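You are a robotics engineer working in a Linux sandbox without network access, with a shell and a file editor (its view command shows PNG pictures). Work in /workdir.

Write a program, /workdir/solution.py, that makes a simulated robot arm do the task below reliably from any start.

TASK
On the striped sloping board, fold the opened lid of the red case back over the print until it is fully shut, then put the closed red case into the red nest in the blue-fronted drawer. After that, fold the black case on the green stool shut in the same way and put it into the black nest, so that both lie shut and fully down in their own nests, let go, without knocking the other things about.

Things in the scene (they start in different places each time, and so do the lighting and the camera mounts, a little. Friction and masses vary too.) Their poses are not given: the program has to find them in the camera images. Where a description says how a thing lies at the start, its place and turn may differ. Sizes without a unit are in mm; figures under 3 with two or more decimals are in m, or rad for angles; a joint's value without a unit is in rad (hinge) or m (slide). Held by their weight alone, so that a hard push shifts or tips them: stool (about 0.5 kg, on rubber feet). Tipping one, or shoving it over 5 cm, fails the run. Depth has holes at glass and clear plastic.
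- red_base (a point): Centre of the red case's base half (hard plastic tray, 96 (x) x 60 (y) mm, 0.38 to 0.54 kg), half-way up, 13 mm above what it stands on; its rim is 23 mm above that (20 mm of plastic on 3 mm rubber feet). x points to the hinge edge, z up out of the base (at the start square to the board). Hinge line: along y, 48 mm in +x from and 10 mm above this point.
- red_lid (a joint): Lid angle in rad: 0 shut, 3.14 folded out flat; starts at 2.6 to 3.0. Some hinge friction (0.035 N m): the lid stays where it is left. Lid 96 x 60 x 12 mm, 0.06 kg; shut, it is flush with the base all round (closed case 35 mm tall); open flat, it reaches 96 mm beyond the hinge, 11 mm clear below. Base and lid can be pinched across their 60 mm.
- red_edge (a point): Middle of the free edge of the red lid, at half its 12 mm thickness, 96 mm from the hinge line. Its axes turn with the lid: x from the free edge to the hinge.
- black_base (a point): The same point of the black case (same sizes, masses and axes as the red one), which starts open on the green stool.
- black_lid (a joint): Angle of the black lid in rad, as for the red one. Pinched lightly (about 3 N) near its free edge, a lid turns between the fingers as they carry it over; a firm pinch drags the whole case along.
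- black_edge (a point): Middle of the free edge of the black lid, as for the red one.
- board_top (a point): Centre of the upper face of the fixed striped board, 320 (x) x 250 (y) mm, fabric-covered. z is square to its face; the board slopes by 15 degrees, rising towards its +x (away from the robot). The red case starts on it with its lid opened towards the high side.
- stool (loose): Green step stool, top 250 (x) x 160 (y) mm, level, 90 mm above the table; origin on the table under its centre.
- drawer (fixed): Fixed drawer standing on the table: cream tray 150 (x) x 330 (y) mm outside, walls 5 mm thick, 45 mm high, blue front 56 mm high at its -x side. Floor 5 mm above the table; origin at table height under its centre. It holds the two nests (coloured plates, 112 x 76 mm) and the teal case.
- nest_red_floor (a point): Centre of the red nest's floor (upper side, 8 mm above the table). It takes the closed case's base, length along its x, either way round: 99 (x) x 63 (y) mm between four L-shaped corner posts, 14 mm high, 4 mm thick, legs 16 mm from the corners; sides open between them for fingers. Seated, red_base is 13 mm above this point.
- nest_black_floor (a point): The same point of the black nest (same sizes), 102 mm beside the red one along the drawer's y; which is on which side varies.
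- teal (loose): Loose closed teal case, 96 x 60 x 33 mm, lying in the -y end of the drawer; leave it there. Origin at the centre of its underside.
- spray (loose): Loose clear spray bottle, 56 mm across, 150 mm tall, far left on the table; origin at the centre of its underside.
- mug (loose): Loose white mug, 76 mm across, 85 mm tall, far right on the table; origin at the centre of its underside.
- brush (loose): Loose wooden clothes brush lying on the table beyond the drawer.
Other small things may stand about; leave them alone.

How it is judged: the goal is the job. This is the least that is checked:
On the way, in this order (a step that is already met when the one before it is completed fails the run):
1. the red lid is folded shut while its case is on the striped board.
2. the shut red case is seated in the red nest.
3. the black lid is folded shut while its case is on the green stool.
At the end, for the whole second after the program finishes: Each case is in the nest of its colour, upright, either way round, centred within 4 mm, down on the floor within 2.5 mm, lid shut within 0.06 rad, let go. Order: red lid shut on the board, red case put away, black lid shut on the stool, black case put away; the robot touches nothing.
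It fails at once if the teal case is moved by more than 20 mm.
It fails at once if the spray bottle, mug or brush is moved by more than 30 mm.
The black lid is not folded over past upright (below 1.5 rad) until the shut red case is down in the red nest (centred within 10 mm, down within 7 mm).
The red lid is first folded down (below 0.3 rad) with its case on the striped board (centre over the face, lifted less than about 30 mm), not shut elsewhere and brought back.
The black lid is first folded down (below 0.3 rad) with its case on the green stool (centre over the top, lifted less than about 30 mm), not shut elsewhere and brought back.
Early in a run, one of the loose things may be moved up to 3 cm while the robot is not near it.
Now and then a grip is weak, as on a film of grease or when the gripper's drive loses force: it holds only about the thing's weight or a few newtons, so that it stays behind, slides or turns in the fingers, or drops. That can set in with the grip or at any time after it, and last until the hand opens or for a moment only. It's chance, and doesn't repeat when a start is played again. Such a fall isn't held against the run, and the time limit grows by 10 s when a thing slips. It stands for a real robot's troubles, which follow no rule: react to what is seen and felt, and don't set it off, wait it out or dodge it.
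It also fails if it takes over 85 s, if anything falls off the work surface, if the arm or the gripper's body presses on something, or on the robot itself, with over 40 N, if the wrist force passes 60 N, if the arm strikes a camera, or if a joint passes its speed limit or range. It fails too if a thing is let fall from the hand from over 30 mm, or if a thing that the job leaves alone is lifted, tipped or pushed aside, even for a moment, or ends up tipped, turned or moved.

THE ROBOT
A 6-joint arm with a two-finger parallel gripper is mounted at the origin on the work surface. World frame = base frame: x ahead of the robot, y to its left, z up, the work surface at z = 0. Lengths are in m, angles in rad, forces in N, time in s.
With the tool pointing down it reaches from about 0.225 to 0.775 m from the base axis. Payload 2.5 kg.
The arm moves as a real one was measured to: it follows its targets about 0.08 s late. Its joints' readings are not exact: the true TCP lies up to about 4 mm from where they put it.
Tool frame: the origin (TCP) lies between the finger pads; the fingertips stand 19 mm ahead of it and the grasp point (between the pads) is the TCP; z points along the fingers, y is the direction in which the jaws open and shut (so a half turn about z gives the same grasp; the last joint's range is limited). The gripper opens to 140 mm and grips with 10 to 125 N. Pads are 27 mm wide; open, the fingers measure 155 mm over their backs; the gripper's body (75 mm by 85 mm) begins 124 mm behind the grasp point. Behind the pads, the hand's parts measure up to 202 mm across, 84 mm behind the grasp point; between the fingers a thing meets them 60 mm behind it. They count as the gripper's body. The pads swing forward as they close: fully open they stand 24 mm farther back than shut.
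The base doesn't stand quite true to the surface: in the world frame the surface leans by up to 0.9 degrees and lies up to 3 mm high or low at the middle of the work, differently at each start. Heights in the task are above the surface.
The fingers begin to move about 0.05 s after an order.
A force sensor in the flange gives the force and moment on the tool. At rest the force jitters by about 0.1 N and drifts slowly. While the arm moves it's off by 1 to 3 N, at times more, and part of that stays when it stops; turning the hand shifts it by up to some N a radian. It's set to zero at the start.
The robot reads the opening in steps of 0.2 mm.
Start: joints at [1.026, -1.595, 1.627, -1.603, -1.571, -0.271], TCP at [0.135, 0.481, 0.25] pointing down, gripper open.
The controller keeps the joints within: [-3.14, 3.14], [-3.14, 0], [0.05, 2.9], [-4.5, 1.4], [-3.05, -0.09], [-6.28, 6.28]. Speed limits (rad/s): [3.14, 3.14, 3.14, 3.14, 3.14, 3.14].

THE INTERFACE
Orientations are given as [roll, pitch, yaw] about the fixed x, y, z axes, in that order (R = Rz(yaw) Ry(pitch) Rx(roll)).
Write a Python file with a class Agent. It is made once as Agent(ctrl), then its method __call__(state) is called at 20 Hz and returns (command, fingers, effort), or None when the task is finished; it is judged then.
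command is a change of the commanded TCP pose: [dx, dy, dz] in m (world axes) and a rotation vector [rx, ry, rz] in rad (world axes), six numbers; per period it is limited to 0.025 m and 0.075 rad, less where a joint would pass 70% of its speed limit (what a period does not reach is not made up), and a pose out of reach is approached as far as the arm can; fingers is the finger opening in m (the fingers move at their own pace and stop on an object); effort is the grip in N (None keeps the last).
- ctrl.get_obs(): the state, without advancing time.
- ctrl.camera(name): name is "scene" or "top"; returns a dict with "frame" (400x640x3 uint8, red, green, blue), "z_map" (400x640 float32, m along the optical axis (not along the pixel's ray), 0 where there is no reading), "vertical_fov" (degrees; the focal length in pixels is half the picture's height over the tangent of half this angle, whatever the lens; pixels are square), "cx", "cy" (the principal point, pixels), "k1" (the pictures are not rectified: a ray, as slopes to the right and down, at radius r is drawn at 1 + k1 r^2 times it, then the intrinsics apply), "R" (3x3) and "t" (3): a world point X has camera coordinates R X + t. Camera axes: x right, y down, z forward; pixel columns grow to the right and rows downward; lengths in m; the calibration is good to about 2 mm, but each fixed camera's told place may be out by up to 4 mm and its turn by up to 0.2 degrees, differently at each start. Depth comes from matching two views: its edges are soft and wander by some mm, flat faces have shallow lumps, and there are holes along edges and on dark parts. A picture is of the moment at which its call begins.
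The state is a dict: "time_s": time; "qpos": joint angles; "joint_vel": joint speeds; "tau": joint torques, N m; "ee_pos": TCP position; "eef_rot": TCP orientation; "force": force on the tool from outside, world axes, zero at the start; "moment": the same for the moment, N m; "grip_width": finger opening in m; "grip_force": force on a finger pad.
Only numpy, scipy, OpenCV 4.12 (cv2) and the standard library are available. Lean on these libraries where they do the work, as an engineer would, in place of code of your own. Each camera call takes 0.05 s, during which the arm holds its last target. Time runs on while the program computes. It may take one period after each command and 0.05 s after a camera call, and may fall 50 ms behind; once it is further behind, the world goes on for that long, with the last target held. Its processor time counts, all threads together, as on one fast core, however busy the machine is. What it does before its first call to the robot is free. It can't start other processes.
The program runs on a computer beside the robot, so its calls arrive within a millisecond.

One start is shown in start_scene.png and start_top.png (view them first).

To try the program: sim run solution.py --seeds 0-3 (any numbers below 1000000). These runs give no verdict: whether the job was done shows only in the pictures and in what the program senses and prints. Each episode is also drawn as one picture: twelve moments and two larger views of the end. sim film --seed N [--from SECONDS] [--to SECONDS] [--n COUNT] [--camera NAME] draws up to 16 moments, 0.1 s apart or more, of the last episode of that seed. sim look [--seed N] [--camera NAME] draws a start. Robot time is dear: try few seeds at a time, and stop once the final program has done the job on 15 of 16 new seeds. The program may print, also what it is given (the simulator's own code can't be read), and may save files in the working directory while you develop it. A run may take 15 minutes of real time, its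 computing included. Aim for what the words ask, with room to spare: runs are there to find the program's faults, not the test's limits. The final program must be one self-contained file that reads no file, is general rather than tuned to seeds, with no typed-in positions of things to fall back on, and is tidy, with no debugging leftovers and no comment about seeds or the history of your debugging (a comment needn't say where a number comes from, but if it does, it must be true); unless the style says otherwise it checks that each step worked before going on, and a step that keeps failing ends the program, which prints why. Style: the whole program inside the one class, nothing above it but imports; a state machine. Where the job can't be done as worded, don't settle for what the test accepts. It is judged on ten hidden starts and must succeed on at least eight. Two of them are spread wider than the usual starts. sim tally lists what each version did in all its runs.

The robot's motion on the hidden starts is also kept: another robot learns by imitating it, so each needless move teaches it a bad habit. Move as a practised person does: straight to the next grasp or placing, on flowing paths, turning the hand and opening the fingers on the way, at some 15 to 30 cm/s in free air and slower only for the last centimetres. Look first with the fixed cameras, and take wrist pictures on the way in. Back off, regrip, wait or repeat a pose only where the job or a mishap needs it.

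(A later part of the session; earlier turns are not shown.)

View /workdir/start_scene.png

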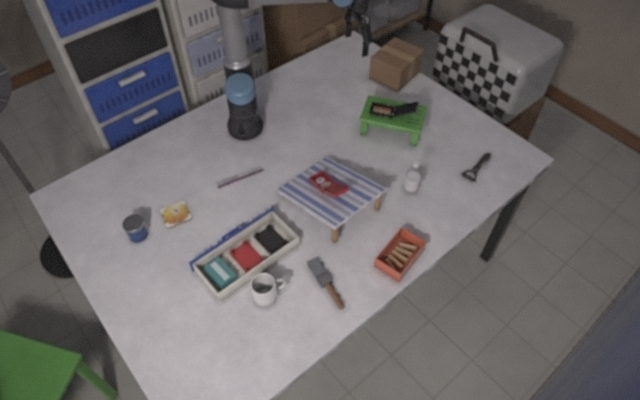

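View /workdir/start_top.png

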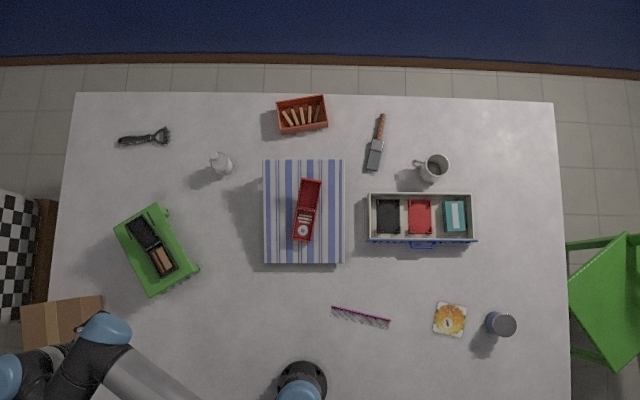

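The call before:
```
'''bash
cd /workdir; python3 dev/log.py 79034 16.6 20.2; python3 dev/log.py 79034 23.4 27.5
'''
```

```text
16.60 pinch_ w60.10 65.5 g0.6 F [-7.8 -0.1  0.7] M [-4.4 -1.  -0.4] p [ 516.8  382.5  140.2] e [ 0.9  2.5  0. ]
16.65 pinch_ w60.10 65.5 g0.0 F [-7.6  2.   0.7] M [ 0.9 -0.6 -0.5] p [ 516.7  382.2  140.2] e [ 0.9  2.2 -0. ]
16.70 pinch_ w60.10 60.5 g0.1 F [-8.1  0.1  0.7] M [-2.3 -0.5 -0.6] p [ 516.3  380.9  140.2] e [ 0.4  0.9 -0. ]
16.75 pinch_ w60.10 60.0 g0.5 F [-7.2  1.9  0.6] M [ 1.7 -3.6 -0.9] p [ 516.   380.3  140.3] e [ 0.2  0.3  0. ]
16.80 fold_l w60.06 60.0 g0.5 F [-6.9  1.7 -0.1] M [ 1.8 -3.8 -1. ] p [ 516.   380.1  140.3] e [ 0.4 -0.  -0.8]
16.85 fold_l w60.02 60.0 g0.4 F [-7.   1.9 -0.5] M [ 1.7 -3.  -0.9] p [ 515.9  380.1  140.4] e [ 0.9 -0.2 -2.6]
16.90 fold_l w59.98 60.0 g0.4 F [-7.   1.8 -1.2] M [ 1.8 -1.6 -0.7] p [ 515.6  380.2  140.9] e [ 1.6 -0.5 -5.5]
16.95 fold_l w59.95 60.0 g0.6 F [-7.2  1.5 -1. ] M [ 1.  -2.8 -0.8] p [ 515.1  380.3  142.3] e [ 2.9 -1.  -8.6]
17.00 fold_l w59.92 60.0 g0.9 F [-6.5  1.7 -1.3] M [ 0.7 -3.6 -0.6] p [ 514.2  380.5  145. ] e [  4.7  -1.6 -11.6]
17.05 fold_l w59.90 60.0 g1.2 F [-5.7  1.8 -1.5] M [ 0.3 -4.4 -0.6] p [ 512.7  380.9  149.1] e [  6.9  -2.3 -14.1]
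17.10 fold_l w59.89 60.0 g1.4 F [-6.   2.2 -1.7] M [ 0.4 -5.1 -0.6] p [ 510.4  381.7  154.3] e [  9.   -3.  -15.1]
17.15 fold_l w59.87 60.0 g1.5 F [-5.1  2.6 -1. ] M [ 0.1 -4.9 -0.4] p [ 507.2  382.7  160.4] e [ 10.8  -3.5 -14.8]
17.20 fold_l w59.86 60.0 g1.6 F [-6.   2.  -1.4] M [-0.3 -4.8 -0.4] p [ 503.2  384.   166.8] e [ 12.3  -3.9 -13.7]
17.25 fold_l w59.86 60.0 g1.8 F [-5.9  1.1 -0.5] M [-0.6 -5.3 -0.4] p [ 498.5  385.5  172.8] e [ 13.6  -4.2 -12.3]
17.30 fold_l w59.85 60.0 g1.9 F [-5.2  0.7 -0.2] M [-0.5 -5.9 -0.2] p [ 493.3  387.2  178.3] e [ 14.7  -4.5 -10.8]
17.35 fold_l w59.85 60.0 g2.0 F [-5.1  0.9 -0.6] M [-0.4 -6.5 -0.2] p [ 487.6  389.   183.3] e [15.7 -4.8 -9.3]
17.40 fold_l w59.86 60.0 g2.1 F [-5.4  0.4  0.9] M [-0.5 -7.  -0.1] p [ 481.5  391.   187.7] e [16.5 -5.  -7.6]
17.45 fold_l w59.86 60.0 g2.2 F [-5.3  1.7  2.6] M [-0.7 -7.2  0. ] p [ 474.9  393.   191.3] e [17.2 -5.2 -5.9]
17.50 fold_l w59.87 60.0 g2.3 F [-4.8  1.2  1.8] M [-1.  -7.4  0. ] p [ 468.1  395.2  194.4] e [17.7 -5.3 -4. ]
17.55 fold_l w59.88 60.0 g2.4 F [-5.1  2.1  2.4] M [-1.  -7.2  0.1] p [ 461.1  397.4  196.7] e [18.1 -5.4 -2.2]
17.60 fold_l w59.89 60.0 g2.5 F [-5.6  1.5  4.4] M [-0.7 -6.6  0.1] p [ 453.8  399.7  198.3] e [18.3 -5.4 -0.3]
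17.65 fold_l w59.91 60.0 g2.6 F [-6.4  0.7  4.1] M [-0.1 -5.6  0. ] p [ 446.5  402.1  199.1] e [18.3 -5.4  1.5]
17.70 fold_l w59.93 60.0 g2.7 F [-5.8  3.   4.1] M [ 0.3 -4.4  0.2] p [ 439.   404.4  199.2] e [18.1 -5.3  3.4]
17.75 fold_l w59.95 60.0 g2.7 F [-6.8  2.4  5.8] M [ 0.6 -3.1  0.1] p [ 431.6  406.8  198.4] e [17.7 -5.1  5.2]
17.80 fold_l w59.96 60.0 g2.6 F [-7.4  2.1  5.5] M [ 1.4 -1.7  0. ] p [ 424.3  409.1  197. ] e [17.1 -4.9  6.9]
17.85 fold_l w59.97 60.0 g2.3 F [-6.5  2.6  4.9] M [ 2.6 -0.3  0. ] p [ 417.1  411.3  194.7] e [16.4 -4.7  8.6]
17.90 fold_l w59.96 60.0 g1.9 F [-7.2  3.2  4.2] M [ 4.   0.3 -0.1] p [ 410.2  413.5  191.8] e [15.5 -4.4 10.1]
17.95 fold_l w59.95 60.0 g1.6 F [-8.1  3.2  3. ] M [ 5.1  1.  -0.3] p [ 403.6  415.6  188.1] e [14.5 -4.1 11.6]
18.00 fold_l w59.94 60.0 g1.6 F [-8.2  3.3  4. ] M [ 5.9  1.8 -0.2] p [ 397.3  417.5  183.8] e [13.4 -3.7 12.9]
18.05 fold_l w59.94 60.0 g1.7 F [-8.   3.9  3.6] M [ 6.5  2.7 -0.1] p [ 391.5  419.4  178.9] e [12.1 -3.3 14.2]
18.10 fold_l w59.93 60.0 g1.7 F [-7.7  3.5  3.8] M [ 7.   3.7 -0. ] p [ 386.2  421.   173.5] e [10.8 -2.8 15.3]
18.15 fold_l w59.92 60.0 g1.8 F [-8.9  4.1  3.7] M [ 7.5  4.8  0.1] p [ 381.4  422.5  167.5] e [ 9.3 -2.4 16.3]
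18.20 fold_l w59.87 60.0 g2.0 F [-9.   3.8  4.2] M [ 8.2  6.  -0. ] p [ 377.1  423.9  161.1] e [ 7.5 -1.8 16.4]
18.25 fold_l w59.83 60.0 g2.1 F [-9.5  4.6  4. ] M [ 9.1  7.3  0.2] p [ 373.5  425.   154.4] e [ 5.5 -1.2 15.6]
18.30 fold_l w59.79 60.0 g2.5 F [-10.3   5.3   3.2] M [ 10.1   9.5   0.1] p [ 370.6  425.8  147.8] e [ 3.8 -0.7 14.2]
18.35 fold_l w59.77 60.0 g3.1 F [-11.6   5.7   4. ] M [ 11.2  12.5   0. ] p [ 368.4  426.5  141.6] e [ 2.3 -0.2 12.5]
18.40 fold_l w59.76 60.0 g3.5 F [-11.8   4.2   3.3] M [ 8.9 14.7 -0.1] p [ 366.9  426.9  136. ] e [  1.1   0.1  10.7]
18.45 fold_l w59.75 59.8 g3.8 F [-13.2   4.1   3. ] M [ 6.6 14.1 -0.4] p [ 365.9  427.1  131.1] e [ 0.2  0.2  8.7]
18.50 fold_l w59.77 59.8 g4.9 F [-13.    3.3   5.9] M [  3.1  14.8   0.1] p [ 365.4  427.1  127.2] e [-0.2  0.3  6.8]
18.55 fold_l w59.81 60.0 g5.6 F [-13.5   3.7   6.2] M [ 4.9 17.4 -0.3] p [ 365.2  427.2  124. ] e [-0.4  0.4  4.6]
18.60 fold_l w59.87 60.0 g6.2 F [-14.    3.9   6.7] M [ 5.  19.3 -0.2] p [ 365.1  427.3  121.6] e [-0.5  0.4  3. ]
18.65 fold_l w59.87 60.0 g6.5 F [-13.9   3.9   7.5] M [ 4.8 20.4 -0.2] p [ 365.1  427.3  120.3] e [-0.6  0.5  1.6]
18.70 fold_l w59.87 60.0 g6.5 F [-13.7   3.7   7.9] M [ 4.8 20.6 -0.3] p [ 365.1  427.3  119.4] e [-0.6  0.5  0.7]
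18.75 grip_c w70.00 60.0 g6.6 F [-14.2   3.2   8.5] M [ 4.  21.8 -0.1] p [ 365.1  427.3  119.1] e [-0.6  0.5  0.4]
18.80 grip_c w70.00 60.0 g6.6 F [-14.5   2.9   8.5] M [ 3.  22.8 -0.1] p [ 365.1  427.4  119.1] e [-0.6  0.5  0.4]
18.85 grip_c w70.00 68.8 g0.0 F [-7.   1.2  0.6] M [-0.3 -0.1 -0.6] p [ 365.5  427.   118.9] e [-0.2  0.2  0.2]
18.90 grip_c w70.00 69.9 g0.0 F [-7.4  0.9  0.6] M [-0.1  0.  -0.6] p [ 365.6  426.9  118.8] e [-0.7  0.3  0.1]
18.95 grip_c w70.00 69.9 g0.0 F [-7.4  1.   0.1] M [-0.   0.4 -0.6] p [ 365.8  426.8  118.7] e [-2.6  0.8  0.1]
19.00 grip_c w70.00 69.9 g0.0 F [-8.2  1.3  0.2] M [ 0.2  1.1 -0.6] p [ 366.3  426.6  118.7] e [-5.6  1.7  0.1]
19.05 grip_c w70.00 69.9 g0.0 F [-8.4  1.6 -0.3] M [ 0.3  1.3 -0.6] p [ 367.8  426.2  118.7] e [-8.8  2.8  0.1]
19.10 grip_c w70.00 69.9 g0.0 F [-8.6  2.  -0.1] M [ 0.5  1.4 -0.4] p [ 370.7  425.3  118.7] e [-11.1   3.5   0.2]
19.15 grip_c w70.00 69.9 g0.0 F [-8.7  0.8 -0.7] M [ 0.2  0.9 -0.5] p [ 374.9  424.   118.6] e [-11.4   3.6   0.2]
19.20 grip_c w70.00 69.9 g0.0 F [-8.   1.2  0.3] M [-0.  -0.  -0.4] p [ 379.7  422.5  118.6] e [-10.1   3.2   0.2]
19.25 grip_c w70.00 69.9 g0.0 F [-6.6  1.1  0.6] M [-0.1 -0.4 -0.5] p [ 384.3  421.1  118.5] e [-8.3  2.6  0.1]
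19.30 grip_c w70.00 69.9 g0.0 F [-7.2  1.2 -0.8] M [-0.2 -0.4 -0.5] p [ 388.2  419.8  118.4] e [-6.4  2.   0.1]
19.35 grip_c w70.00 69.9 g0.0 F [-7.1  1.6 -0.4] M [-0.3 -0.4 -0.5] p [ 391.4  418.8  118.3] e [-4.5  1.4  0. ]
19.40 grip_c w70.00 69.9 g0.0 F [-6.6  0.7 -0.3] M [-0.2 -0.5 -0.5] p [ 393.7  418.1  118.3] e [-2.5  0.8 -0. ]
19.45 grip_c w45.00 69.9 g0.0 F [-7.3  0.5  0.2] M [-0.2 -0.4 -0.6] p [ 395.2  417.6  118.2] e [-1.   0.3 -0. ]
19.50 grip_c w45.00 69.9 g0.0 F [-7.7  1.1  0.4] M [-0.2 -0.2 -0.5] p [ 396.   417.4  118.2] e [-0.2  0.1 -0. ]
19.55 grip_c w45.00 60.0 g2.7 F [-7.1  1.7 -0.2] M [ 7.2 -1.2 -0.9] p [ 396.2  417.3  118.2] e [-0. -0. -0.]
19.60 grip_c w45.00 58.2 g59.8 F [-9.2  1.6  2. ] M [ 0.1  3.7 -1.2] p [ 396.2  417.4  118.4] e [-0.   0.1  0.1]
19.65 grip_c w45.00 58.2 g59.8 F [-8.9  1.6  1.6] M [ 0.   3.  -1.4] p [ 396.2  417.4  118.4] e [-0.   0.1  0.1]
19.70 grip_c w45.00 58.2 g59.8 F [-8.9  1.4  1.7] M [-0.1  2.7 -1.2] p [ 396.2  417.4  118.4] e [-0.   0.1  0.1]
19.75 grip_c w45.00 58.2 g59.8 F [-9.   1.5  1.6] M [-0.1  2.7 -1.2] p [ 396.2  417.4  118.4] e [-0.   0.1  0.1]
19.80 carry w45.00 58.2 g59.8 F [-8.9  1.4  1.7] M [-0.1  2.7 -1.3] p [ 396.2  417.4  118.4] e [-0.1  0.1 -1.7]
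19.85 carry w45.00 58.2 g60.1 F [-7.7  1.8 -2. ] M [ 2.  -1.3 -0.3] p [ 396.1  417.4  118.5] e [-0.1  0.1 -3.3]
19.90 carry w45.00 58.2 g60.5 F [-8.1  1.1 -5.6] M [-0.5  0.7 -0.5] p [ 396.   417.2  119.2] e [-0.4  0.  -5.9]
19.95 carry w45.00 58.2 g60.5 F [-7.8  1.4 -5.5] M [-0.   0.4 -0.4] p [ 395.9  417.1  120.8] e [-0.7  0.6 -9.4]
20.00 carry w45.00 58.2 g60.6 F [-8.   1.9 -6.2] M [ 0.5  0.6 -0.5] p [ 395.9  416.9  123.6] e [ -1.4   2.6 -13. ]
20.05 carry w45.00 58.2 g60.6 F [-9.   2.3 -6.2] M [ 1.6  1.1 -0.7] p [ 396.1  416.2  127.9] e [ -2.7   6.5 -15.3]
20.10 carry w45.00 58.2 g60.6 F [-8.7  3.8 -6.2] M [ 2.9  1.4 -0.5] p [ 396.8  414.5  133.6] e [ -4.4  12.2 -15.4]
20.15 carry w45.00 58.2 g60.6 F [-9.1  3.7 -4. ] M [ 3.9  1.7 -0.5] p [ 398.   410.9  139.9] e [ -6.2  18.6 -12.9]
20.20 carry w45.00 58.2 g60.6 F [-8.8  5.1 -2.6] M [ 4.   1.7 -0.5] p [ 400.2  404.7  145.9] e [-7.8 24.4 -9.1]
23.40 carry w45.00 58.2 g60.8 F [-7.3 -0.5 -6.5] M [-6.   4.9 -0.3] p [ 607.  -271.8   57.5] e [-0.5  0.3  4.9]
23.45 carry w45.00 58.2 g60.8 F [-7.3  0.6 -6. ] M [-5.9  5.  -0.2] p [ 607.1 -271.8   54.7] e [-0.5  0.3  3.7]
23.50 seat w45.00 58.2 g60.8 F [-7.5  0.1 -5.9] M [-5.7  4.8 -0.3] p [ 607.1 -271.9   52.7] e [-0.4  0.2  2.3]
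23.55 seat w45.00 58.2 g60.8 F [-7.2  0.3 -5.9] M [-5.9  4.8 -0.2] p [ 607.2 -271.9   51.1] e [-0.4  0.2  1.3]
23.60 seat w45.00 58.2 g60.8 F [-7.2  0.1 -5.7] M [-5.9  4.9 -0.2] p [ 607.1 -271.9   50.1] e [-0.4  0.2  0.9]
23.65 seat w45.00 58.2 g60.8 F [-7.6  0.1 -5.5] M [-5.8  4.7 -0.3] p [ 607.2 -271.9   49.4] e [-0.3  0.2  0.8]
23.70 seat w45.00 58.2 g60.8 F [-6.9  0.3 -5.8] M [-5.7  4.7 -0.2] p [ 607.2 -271.9   48.9] e [-0.3  0.2  0.9]
23.75 seat w45.00 58.2 g60.8 F [-7.2  0.  -5.6] M [-5.8  4.7 -0.2] p [ 607.2 -272.    48.3] e [-0.3  0.2  0.9]
23.80 seat w45.00 58.2 g60.8 F [-7.  -0.2 -5.6] M [-5.7  4.8 -0.3] p [ 607.2 -271.9   47.7] e [-0.3  0.2  0.9]
23.85 seat w45.00 58.2 g60.8 F [-6.8 -0.6 -4.9] M [-5.6  4.5 -0.2] p [ 607.2 -272.    47.1] e [-0.3  0.2  0.9]
23.90 seat w45.00 58.2 g61.0 F [-7.5 -0.1 -3. ] M [-4.2  4.7  0. ] p [ 607.2 -272.    46.6] e [-0.3  0.1 -1.5]
23.95 seat w45.00 58.2 g61.0 F [-6.9  0.3 -3.9] M [-5.4  3.1 -0.3] p [ 607.3 -272.    46.4] e [-0.2  0.1 -1.7]
24.00 seat w45.00 58.2 g60.8 F [-7.1  0.8 -5.5] M [-5.5  5.1 -0.1] p [ 607.2 -271.9   47. ] e [-0.3  0.2 -1.1]
24.05 seat w45.00 58.2 g60.8 F [-7.4 -0.2 -5.7] M [-5.7  4.7 -0.3] p [ 607.2 -272.    47.5] e [ 0.5  0.1 -0.6]
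24.10 seat w45.00 58.2 g60.8 F [-7.3 -0.6 -5.7] M [-5.9  4.  -0.5] p [ 607.2 -272.1   47.6] e [ 1.2 -0.  -0.5]
24.15 seat w45.00 58.2 g60.8 F [-7.3 -0.  -5.7] M [-5.6  4.6 -0.3] p [ 606.7 -272.    47.6] e [ 1.4  0.  -0.5]
24.20 seat w45.00 58.2 g60.8 F [-7.3 -0.  -5.3] M [-5.7  4.7 -0.3] p [ 606.  -271.9   47.6] e [ 1.5  0.1 -0.5]
24.25 seat w45.00 58.2 g60.8 F [-7.1 -0.  -5.2] M [-5.8  4.8 -0.3] p [ 605.3 -271.8   47.6] e [ 1.5  0.1 -0.5]
24.30 seat w45.00 58.2 g60.8 F [-7.  -0.2 -5.3] M [-5.8  4.8 -0.3] p [ 604.5 -271.8   47.6] e [ 1.5  0.1 -0.5]
24.35 seat w45.00 58.2 g60.8 F [-7.4 -0.6 -5.2] M [-5.7  4.7 -0.4] p [ 603.8 -271.8   47.6] e [ 1.5  0.1 -0.5]
24.40 seat w45.00 58.2 g60.8 F [-7.1  0.2 -6.1] M [-5.7  4.8 -0.3] p [ 603.  -271.7   47.6] e [ 1.5  0.1 -0.5]
24.45 seat w45.00 58.2 g60.8 F [-7.4 -0.  -5.5] M [-5.7  4.8 -0.3] p [ 602.3 -271.7   47.6] e [ 1.5  0.1 -0.5]
24.50 seat w45.00 58.2 g60.8 F [-6.8  0.2 -6.1] M [-5.6  4.8 -0.3] p [ 601.5 -271.6   47.7] e [ 1.5  0.1 -0.5]
24.55 seat w45.00 58.2 g60.8 F [-6.8  0.  -6.2] M [-5.7  4.9 -0.2] p [ 600.8 -271.6   47.7] e [ 1.5  0.1 -0.5]
24.60 seat w45.00 58.2 g60.8 F [-7.1  0.  -6. ] M [-5.6  4.8 -0.3] p [ 600.  -271.5   47.7] e [ 1.5  0.1 -0.5]
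24.65 seat w45.00 58.2 g60.8 F [-6.9  0.5 -6. ] M [-5.8  4.8 -0.2] p [ 599.3 -271.5   47.7] e [ 1.5  0.1 -0.5]
24.70 seat w45.00 58.2 g60.8 F [-6.9  0.6 -5.7] M [-5.6  4.8 -0.2] p [ 598.5 -271.5   47.7] e [ 1.5  0.1 -0.5]
24.75 seat w45.00 58.2 g60.8 F [-6.7  0.5 -6.2] M [-5.7  4.8 -0.3] p [ 597.8 -271.4   47.7] e [ 1.5  0.1 -0.5]
24.80 seat w45.00 58.2 g60.8 F [-7.1  0.3 -5.9] M [-5.6  4.8 -0.2] p [ 597.  -271.4   47.7] e [ 1.5  0.1 -0.5]
24.85 seat w45.00 58.2 g60.8 F [-6.7 -0.4 -5.4] M [-5.7  4.7 -0.4] p [ 596.3 -271.3   47.7] e [ 1.5  0.1 -0.5]
24.90 seat w45.00 58.2 g60.8 F [-6.8 -0.1 -6. ] M [-5.7  4.8 -0.3] p [ 595.5 -271.3   47.7] e [ 1.5  0.1 -0.5]
24.95 seat w45.00 58.2 g60.8 F [-6.7  0.1 -6. ] M [-5.8  4.8 -0.2] p [ 594.8 -271.2   47.8] e [ 1.5  0.1 -0.5]
25.00 seat w45.00 58.2 g60.8 F [-6.5 -0.3 -5.8] M [-5.8  4.8 -0.3] p [ 594.  -271.2   47.8] e [ 1.5  0.1 -0.5]
25.05 seat w45.00 58.2 g60.8 F [-7.  -0.2 -5.8] M [-5.7  4.7 -0.3] p [ 593.3 -271.1   47.8] e [ 1.5  0.1 -0.5]
25.10 seat w45.00 58.2 g60.7 F [-2.8 -0.3 -6.1] M [-6.7 -7.7 -1.5] p [ 592.7 -271.1   47.9] e [-1.   0.2 -0.4]
25.15 seat w45.00 58.2 g60.7 F [-3.3 -0.3 -6.3] M [-6.9 -8.7 -1.5] p [ 592.6 -271.1   48. ] e [-1.2  0.2 -0.2]
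25.20 seat w45.00 58.2 g60.8 F [-5.8  0.2 -5.9] M [-5.5  2.  -0.5] p [ 593.  -271.1   48. ] e [-0.7  0.3 -0.3]
25.25 seat w45.00 58.2 g60.8 F [-6.6  0.3 -5.4] M [-5.8  4.5 -0.3] p [ 593.3 -271.1   47.8] e [-0.4  0.9 -0.4]
25.30 seat w45.00 58.2 g60.8 F [-6.8  0.7 -5.4] M [-5.   4.6 -0.1] p [ 593.4 -271.2   47.8] e [-0.3  1.6 -0.5]
25.35 seat w45.00 58.2 g60.8 F [-7.   0.3 -5.7] M [-5.3  4.8 -0.1] p [ 593.4 -271.7   47.8] e [-0.2  1.9 -0.5]
25.40 seat w45.00 58.2 g60.8 F [-7.2  0.2 -5.4] M [-5.6  4.7 -0.3] p [ 593.3 -272.3   47.8] e [-0.2  2.  -0.5]
25.45 seat w45.00 58.2 g60.8 F [-7.  -0.  -5.6] M [-5.7  4.8 -0.3] p [ 593.3 -273.1   47.8] e [-0.2  2.  -0.5]
25.50 seat w45.00 58.2 g60.8 F [-7.2  0.1 -6.1] M [-5.7  4.7 -0.3] p [ 593.3 -273.8   47.8] e [-0.2  2.  -0.5]
25.55 seat w45.00 58.2 g60.8 F [-7.  -0.1 -6.5] M [-5.7  4.9 -0.2] p [ 593.2 -274.6   47.8] e [-0.2  2.  -0.5]
25.60 seat w45.00 58.2 g60.8 F [-7.   0.3 -5.6] M [-5.6  4.8 -0.2] p [ 593.2 -275.3   47.8] e [-0.2  2.  -0.5]
25.65 seat w45.00 58.2 g60.8 F [-7.1  0.2 -6. ] M [-5.7  4.9 -0.2] p [ 593.1 -276.1   47.8] e [-0.2  2.  -0.5]
25.70 seat w45.00 58.2 g60.8 F [-6.4  0.3 -6. ] M [-5.7  4.8 -0.1] p [ 593.1 -276.8   47.8] e [-0.2  2.  -0.5]
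25.75 seat w45.00 58.2 g60.8 F [-6.6  0.4 -5.9] M [-5.7  4.8 -0.2] p [ 593.  -277.6   47.8] e [-0.2  2.  -0.5]
25.80 seat w45.00 58.2 g60.8 F [-7.1  0.4 -5.7] M [-5.8  4.8 -0.2] p [ 593.  -278.3   47.8] e [-0.2  2.  -0.5]
25.85 seat w45.00 58.2 g60.9 F [-6.5  1.7 -5.7] M [-1.5  4.7 -0.4] p [ 593.  -279.1   47.8] e [-0.2  2.  -0.5]
25.90 seat w45.00 58.2 g61.0 F [-7.   5.3 -4.7] M [10.6  4.3 -0.3] p [ 592.9 -279.5   47.7] e [-0.4 -1.  -0.5]
25.95 seat w45.00 58.2 g61.1 F [-6.6  4.9 -3.9] M [10.8  3.8 -0.7] p [ 593.  -279.5   47.7] e [-0.3 -1.  -0.6]
26.00 seat w45.00 58.2 g60.9 F [-6.9  0.5 -5.4] M [-5.   4.4 -0.4] p [ 593.  -278.9   47.7] e [-0.3 -0.4 -0.6]
26.05 seat w45.00 58.2 g61.0 F [-6.6  0.  -5.6] M [-5.2  4.8 -0.2] p [ 593.  -278.4   47.7] e [-0.4 -0.1 -0.3]
26.10 seat w45.00 58.2 g61.0 F [-7.2 -0.5 -5.9] M [-5.9  5.  -0.3] p [ 593.  -278.3   47.7] e [-0.6 -0.3  0.3]
26.15 seat w45.00 58.2 g61.0 F [-7.9 -0.9 -6. ] M [-6.5  5.4 -0.3] p [ 593.  -278.4   47.5] e [-0.9 -0.7  1. ]
26.20 seat w45.00 58.2 g61.0 F [-7.5 -0.2 -5.8] M [-6.4  5.3 -0.3] p [ 593.1 -278.3   47.1] e [-1.2 -1.2  1.7]
26.25 seat w45.00 58.2 g60.9 F [-6.7 -0.9 -5.8] M [-5.7  4.7 -0.3] p [ 593.3 -278.    46.2] e [-1.4 -1.4  2.2]
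26.30 seat w45.00 58.2 g60.9 F [-7.  -0.9 -5.2] M [-4.9  4.1 -0.4] p [ 593.7 -277.5   45.2] e [-1.4 -1.4  2.5]
26.35 seat w45.00 58.2 g60.9 F [-6.9 -0.6 -5.4] M [-3.8  3.3 -0.3] p [ 594.1 -276.9   44. ] e [-1.4 -1.3  2.6]
26.40 seat w45.00 58.2 g60.9 F [-7.4 -0.2 -5.5] M [-2.8  2.6 -0.4] p [ 594.5 -276.2   42.7] e [-1.3 -1.1  2.5]
26.45 seat w45.00 58.2 g60.9 F [-7.4  0.3 -5. ] M [-1.8  1.8 -0.4] p [ 595.  -275.6   41.4] e [-1.1 -0.8  2.2]
26.50 seat w45.00 58.2 g60.9 F [-6.6  0.9 -5.9] M [-0.9  1.1 -0.3] p [ 595.4 -275.1   40.1] e [-0.8 -0.4  1.6]
26.55 seat w45.00 58.2 g60.9 F [-6.8  0.2 -5. ] M [ 0.   0.5 -0.4] p [ 595.7 -274.6   39.1] e [-0.6 -0.   0.8]
26.60 seat w45.00 58.2 g60.9 F [-6.3  1.6 -4.9] M [ 0.7 -0.  -0.2] p [ 595.9 -274.2   38.3] e [-0.3  0.4  0.6]
26.65 seat w45.00 58.2 g60.9 F [-6.5  0.9 -3.6] M [ 0.7 -0.  -0.4] p [ 596.1 -274.    37.8] e [-0.1  0.6  0.8]
26.70 seat w45.00 58.2 g60.9 F [-6.9  0.6 -4. ] M [ 0.1  0.3 -0.2] p [ 596.1 -274.    37.3] e [-0.1  0.5  0.9]
26.75 seat w45.00 58.2 g60.9 F [-7.1  0.1 -4.2] M [-0.2  0.5 -0.4] p [ 596.  -274.1   36.8] e [-0.2  0.4  0.9]
26.80 seat w45.00 58.2 g60.9 F [-7.2 -0.1 -3.8] M [-0.2  0.4 -0.4] p [ 596.  -274.2   36.2] e [-0.2  0.3  0.9]
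26.85 seat w45.00 58.2 g60.9 F [-7.   0.3 -3.8] M [-0.3  0.4 -0.4] p [ 595.9 -274.3   35.6] e [-0.3  0.3  0.9]
26.90 seat w45.00 58.2 g60.9 F [-6.8  0.7 -3.7] M [-0.2  0.5 -0.4] p [ 595.9 -274.3   35. ] e [-0.3  0.2  0.9]
26.95 seat w45.00 58.2 g61.3 F [-6.8  1.6  0.1] M [ 3.   2.3 -0.8] p [ 596.  -274.3   34.5] e [-0.2  0.2 -0.3]
27.00 seat w45.00 58.2 g61.7 F [-9.1  2.5  4.3] M [ 6.6  9.3 -0.8] p [ 596.  -274.4   34.3] e [-0.1  0.2 -0.4]
27.05 seat w45.00 58.2 g61.2 F [-7.2  1.3 -1.4] M [ 2.3  2.4 -0.7] p [ 596.  -274.3   34.5] e [-0.2  0.2 -0.3]
27.10 let_go w74.00 58.2 g61.1 F [-6.9  0.9 -2.3] M [ 1.9  1.5 -0.4] p [ 596.  -274.3   34.5] e [-0.2  0.2 -0.3]
27.15 let_go w74.00 58.2 g61.2 F [-6.9  0.8 -2.1] M [ 1.7  1.3 -0.6] p [ 596.  -274.3   34.5] e [-0.2  0.2 -0.3]
27.20 let_go w74.00 68.1 g0.0 F [-6.7  0.3  0.4] M [-0.   0.3 -0.3] p [ 596.1 -274.4   34.5] e [-0.1  0.1 -0.2]
27.25 let_go w74.00 73.8 g0.0 F [-6.9  0.4  0.2] M [-0.1  0.2 -0.4] p [ 596.2 -274.5   34.7] e [-0.   0.  -0.1]
27.30 let_go w74.00 74.1 g0.0 F [-6.7  0.5 -0.2] M [-0.   0.4 -0.4] p [ 596.2 -274.5   34.8] e [ 0.  0. -0.]
27.35 let_go w74.00 74.1 g0.0 F [-6.8  0.3  0.3] M [-0.   0.3 -0.3] p [ 596.2 -274.5   34.8] e [ 0.   0.  -0.7]
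27.40 let_go w74.00 74.1 g0.0 F [-6.6  0.6 -0.4] M [ 0.   0.3 -0.3] p [ 596.2 -274.5   34.8] e [-0.   0.  -2.7]
27.45 let_go w74.00 74.1 g0.0 F [-6.6  0.5 -1.4] M [-0.1  0.4 -0.4] p [ 596.1 -274.5   35.3] e [-0.1  0.1 -5.6]
27.50 let_go w74.00 74.1 g0.0 F [-7.2  0.1 -0.9] M [ 0.   0.4 -0.3] p [ 596.  -274.4   36.8] e [-0.1  0.1 -8.8]
```

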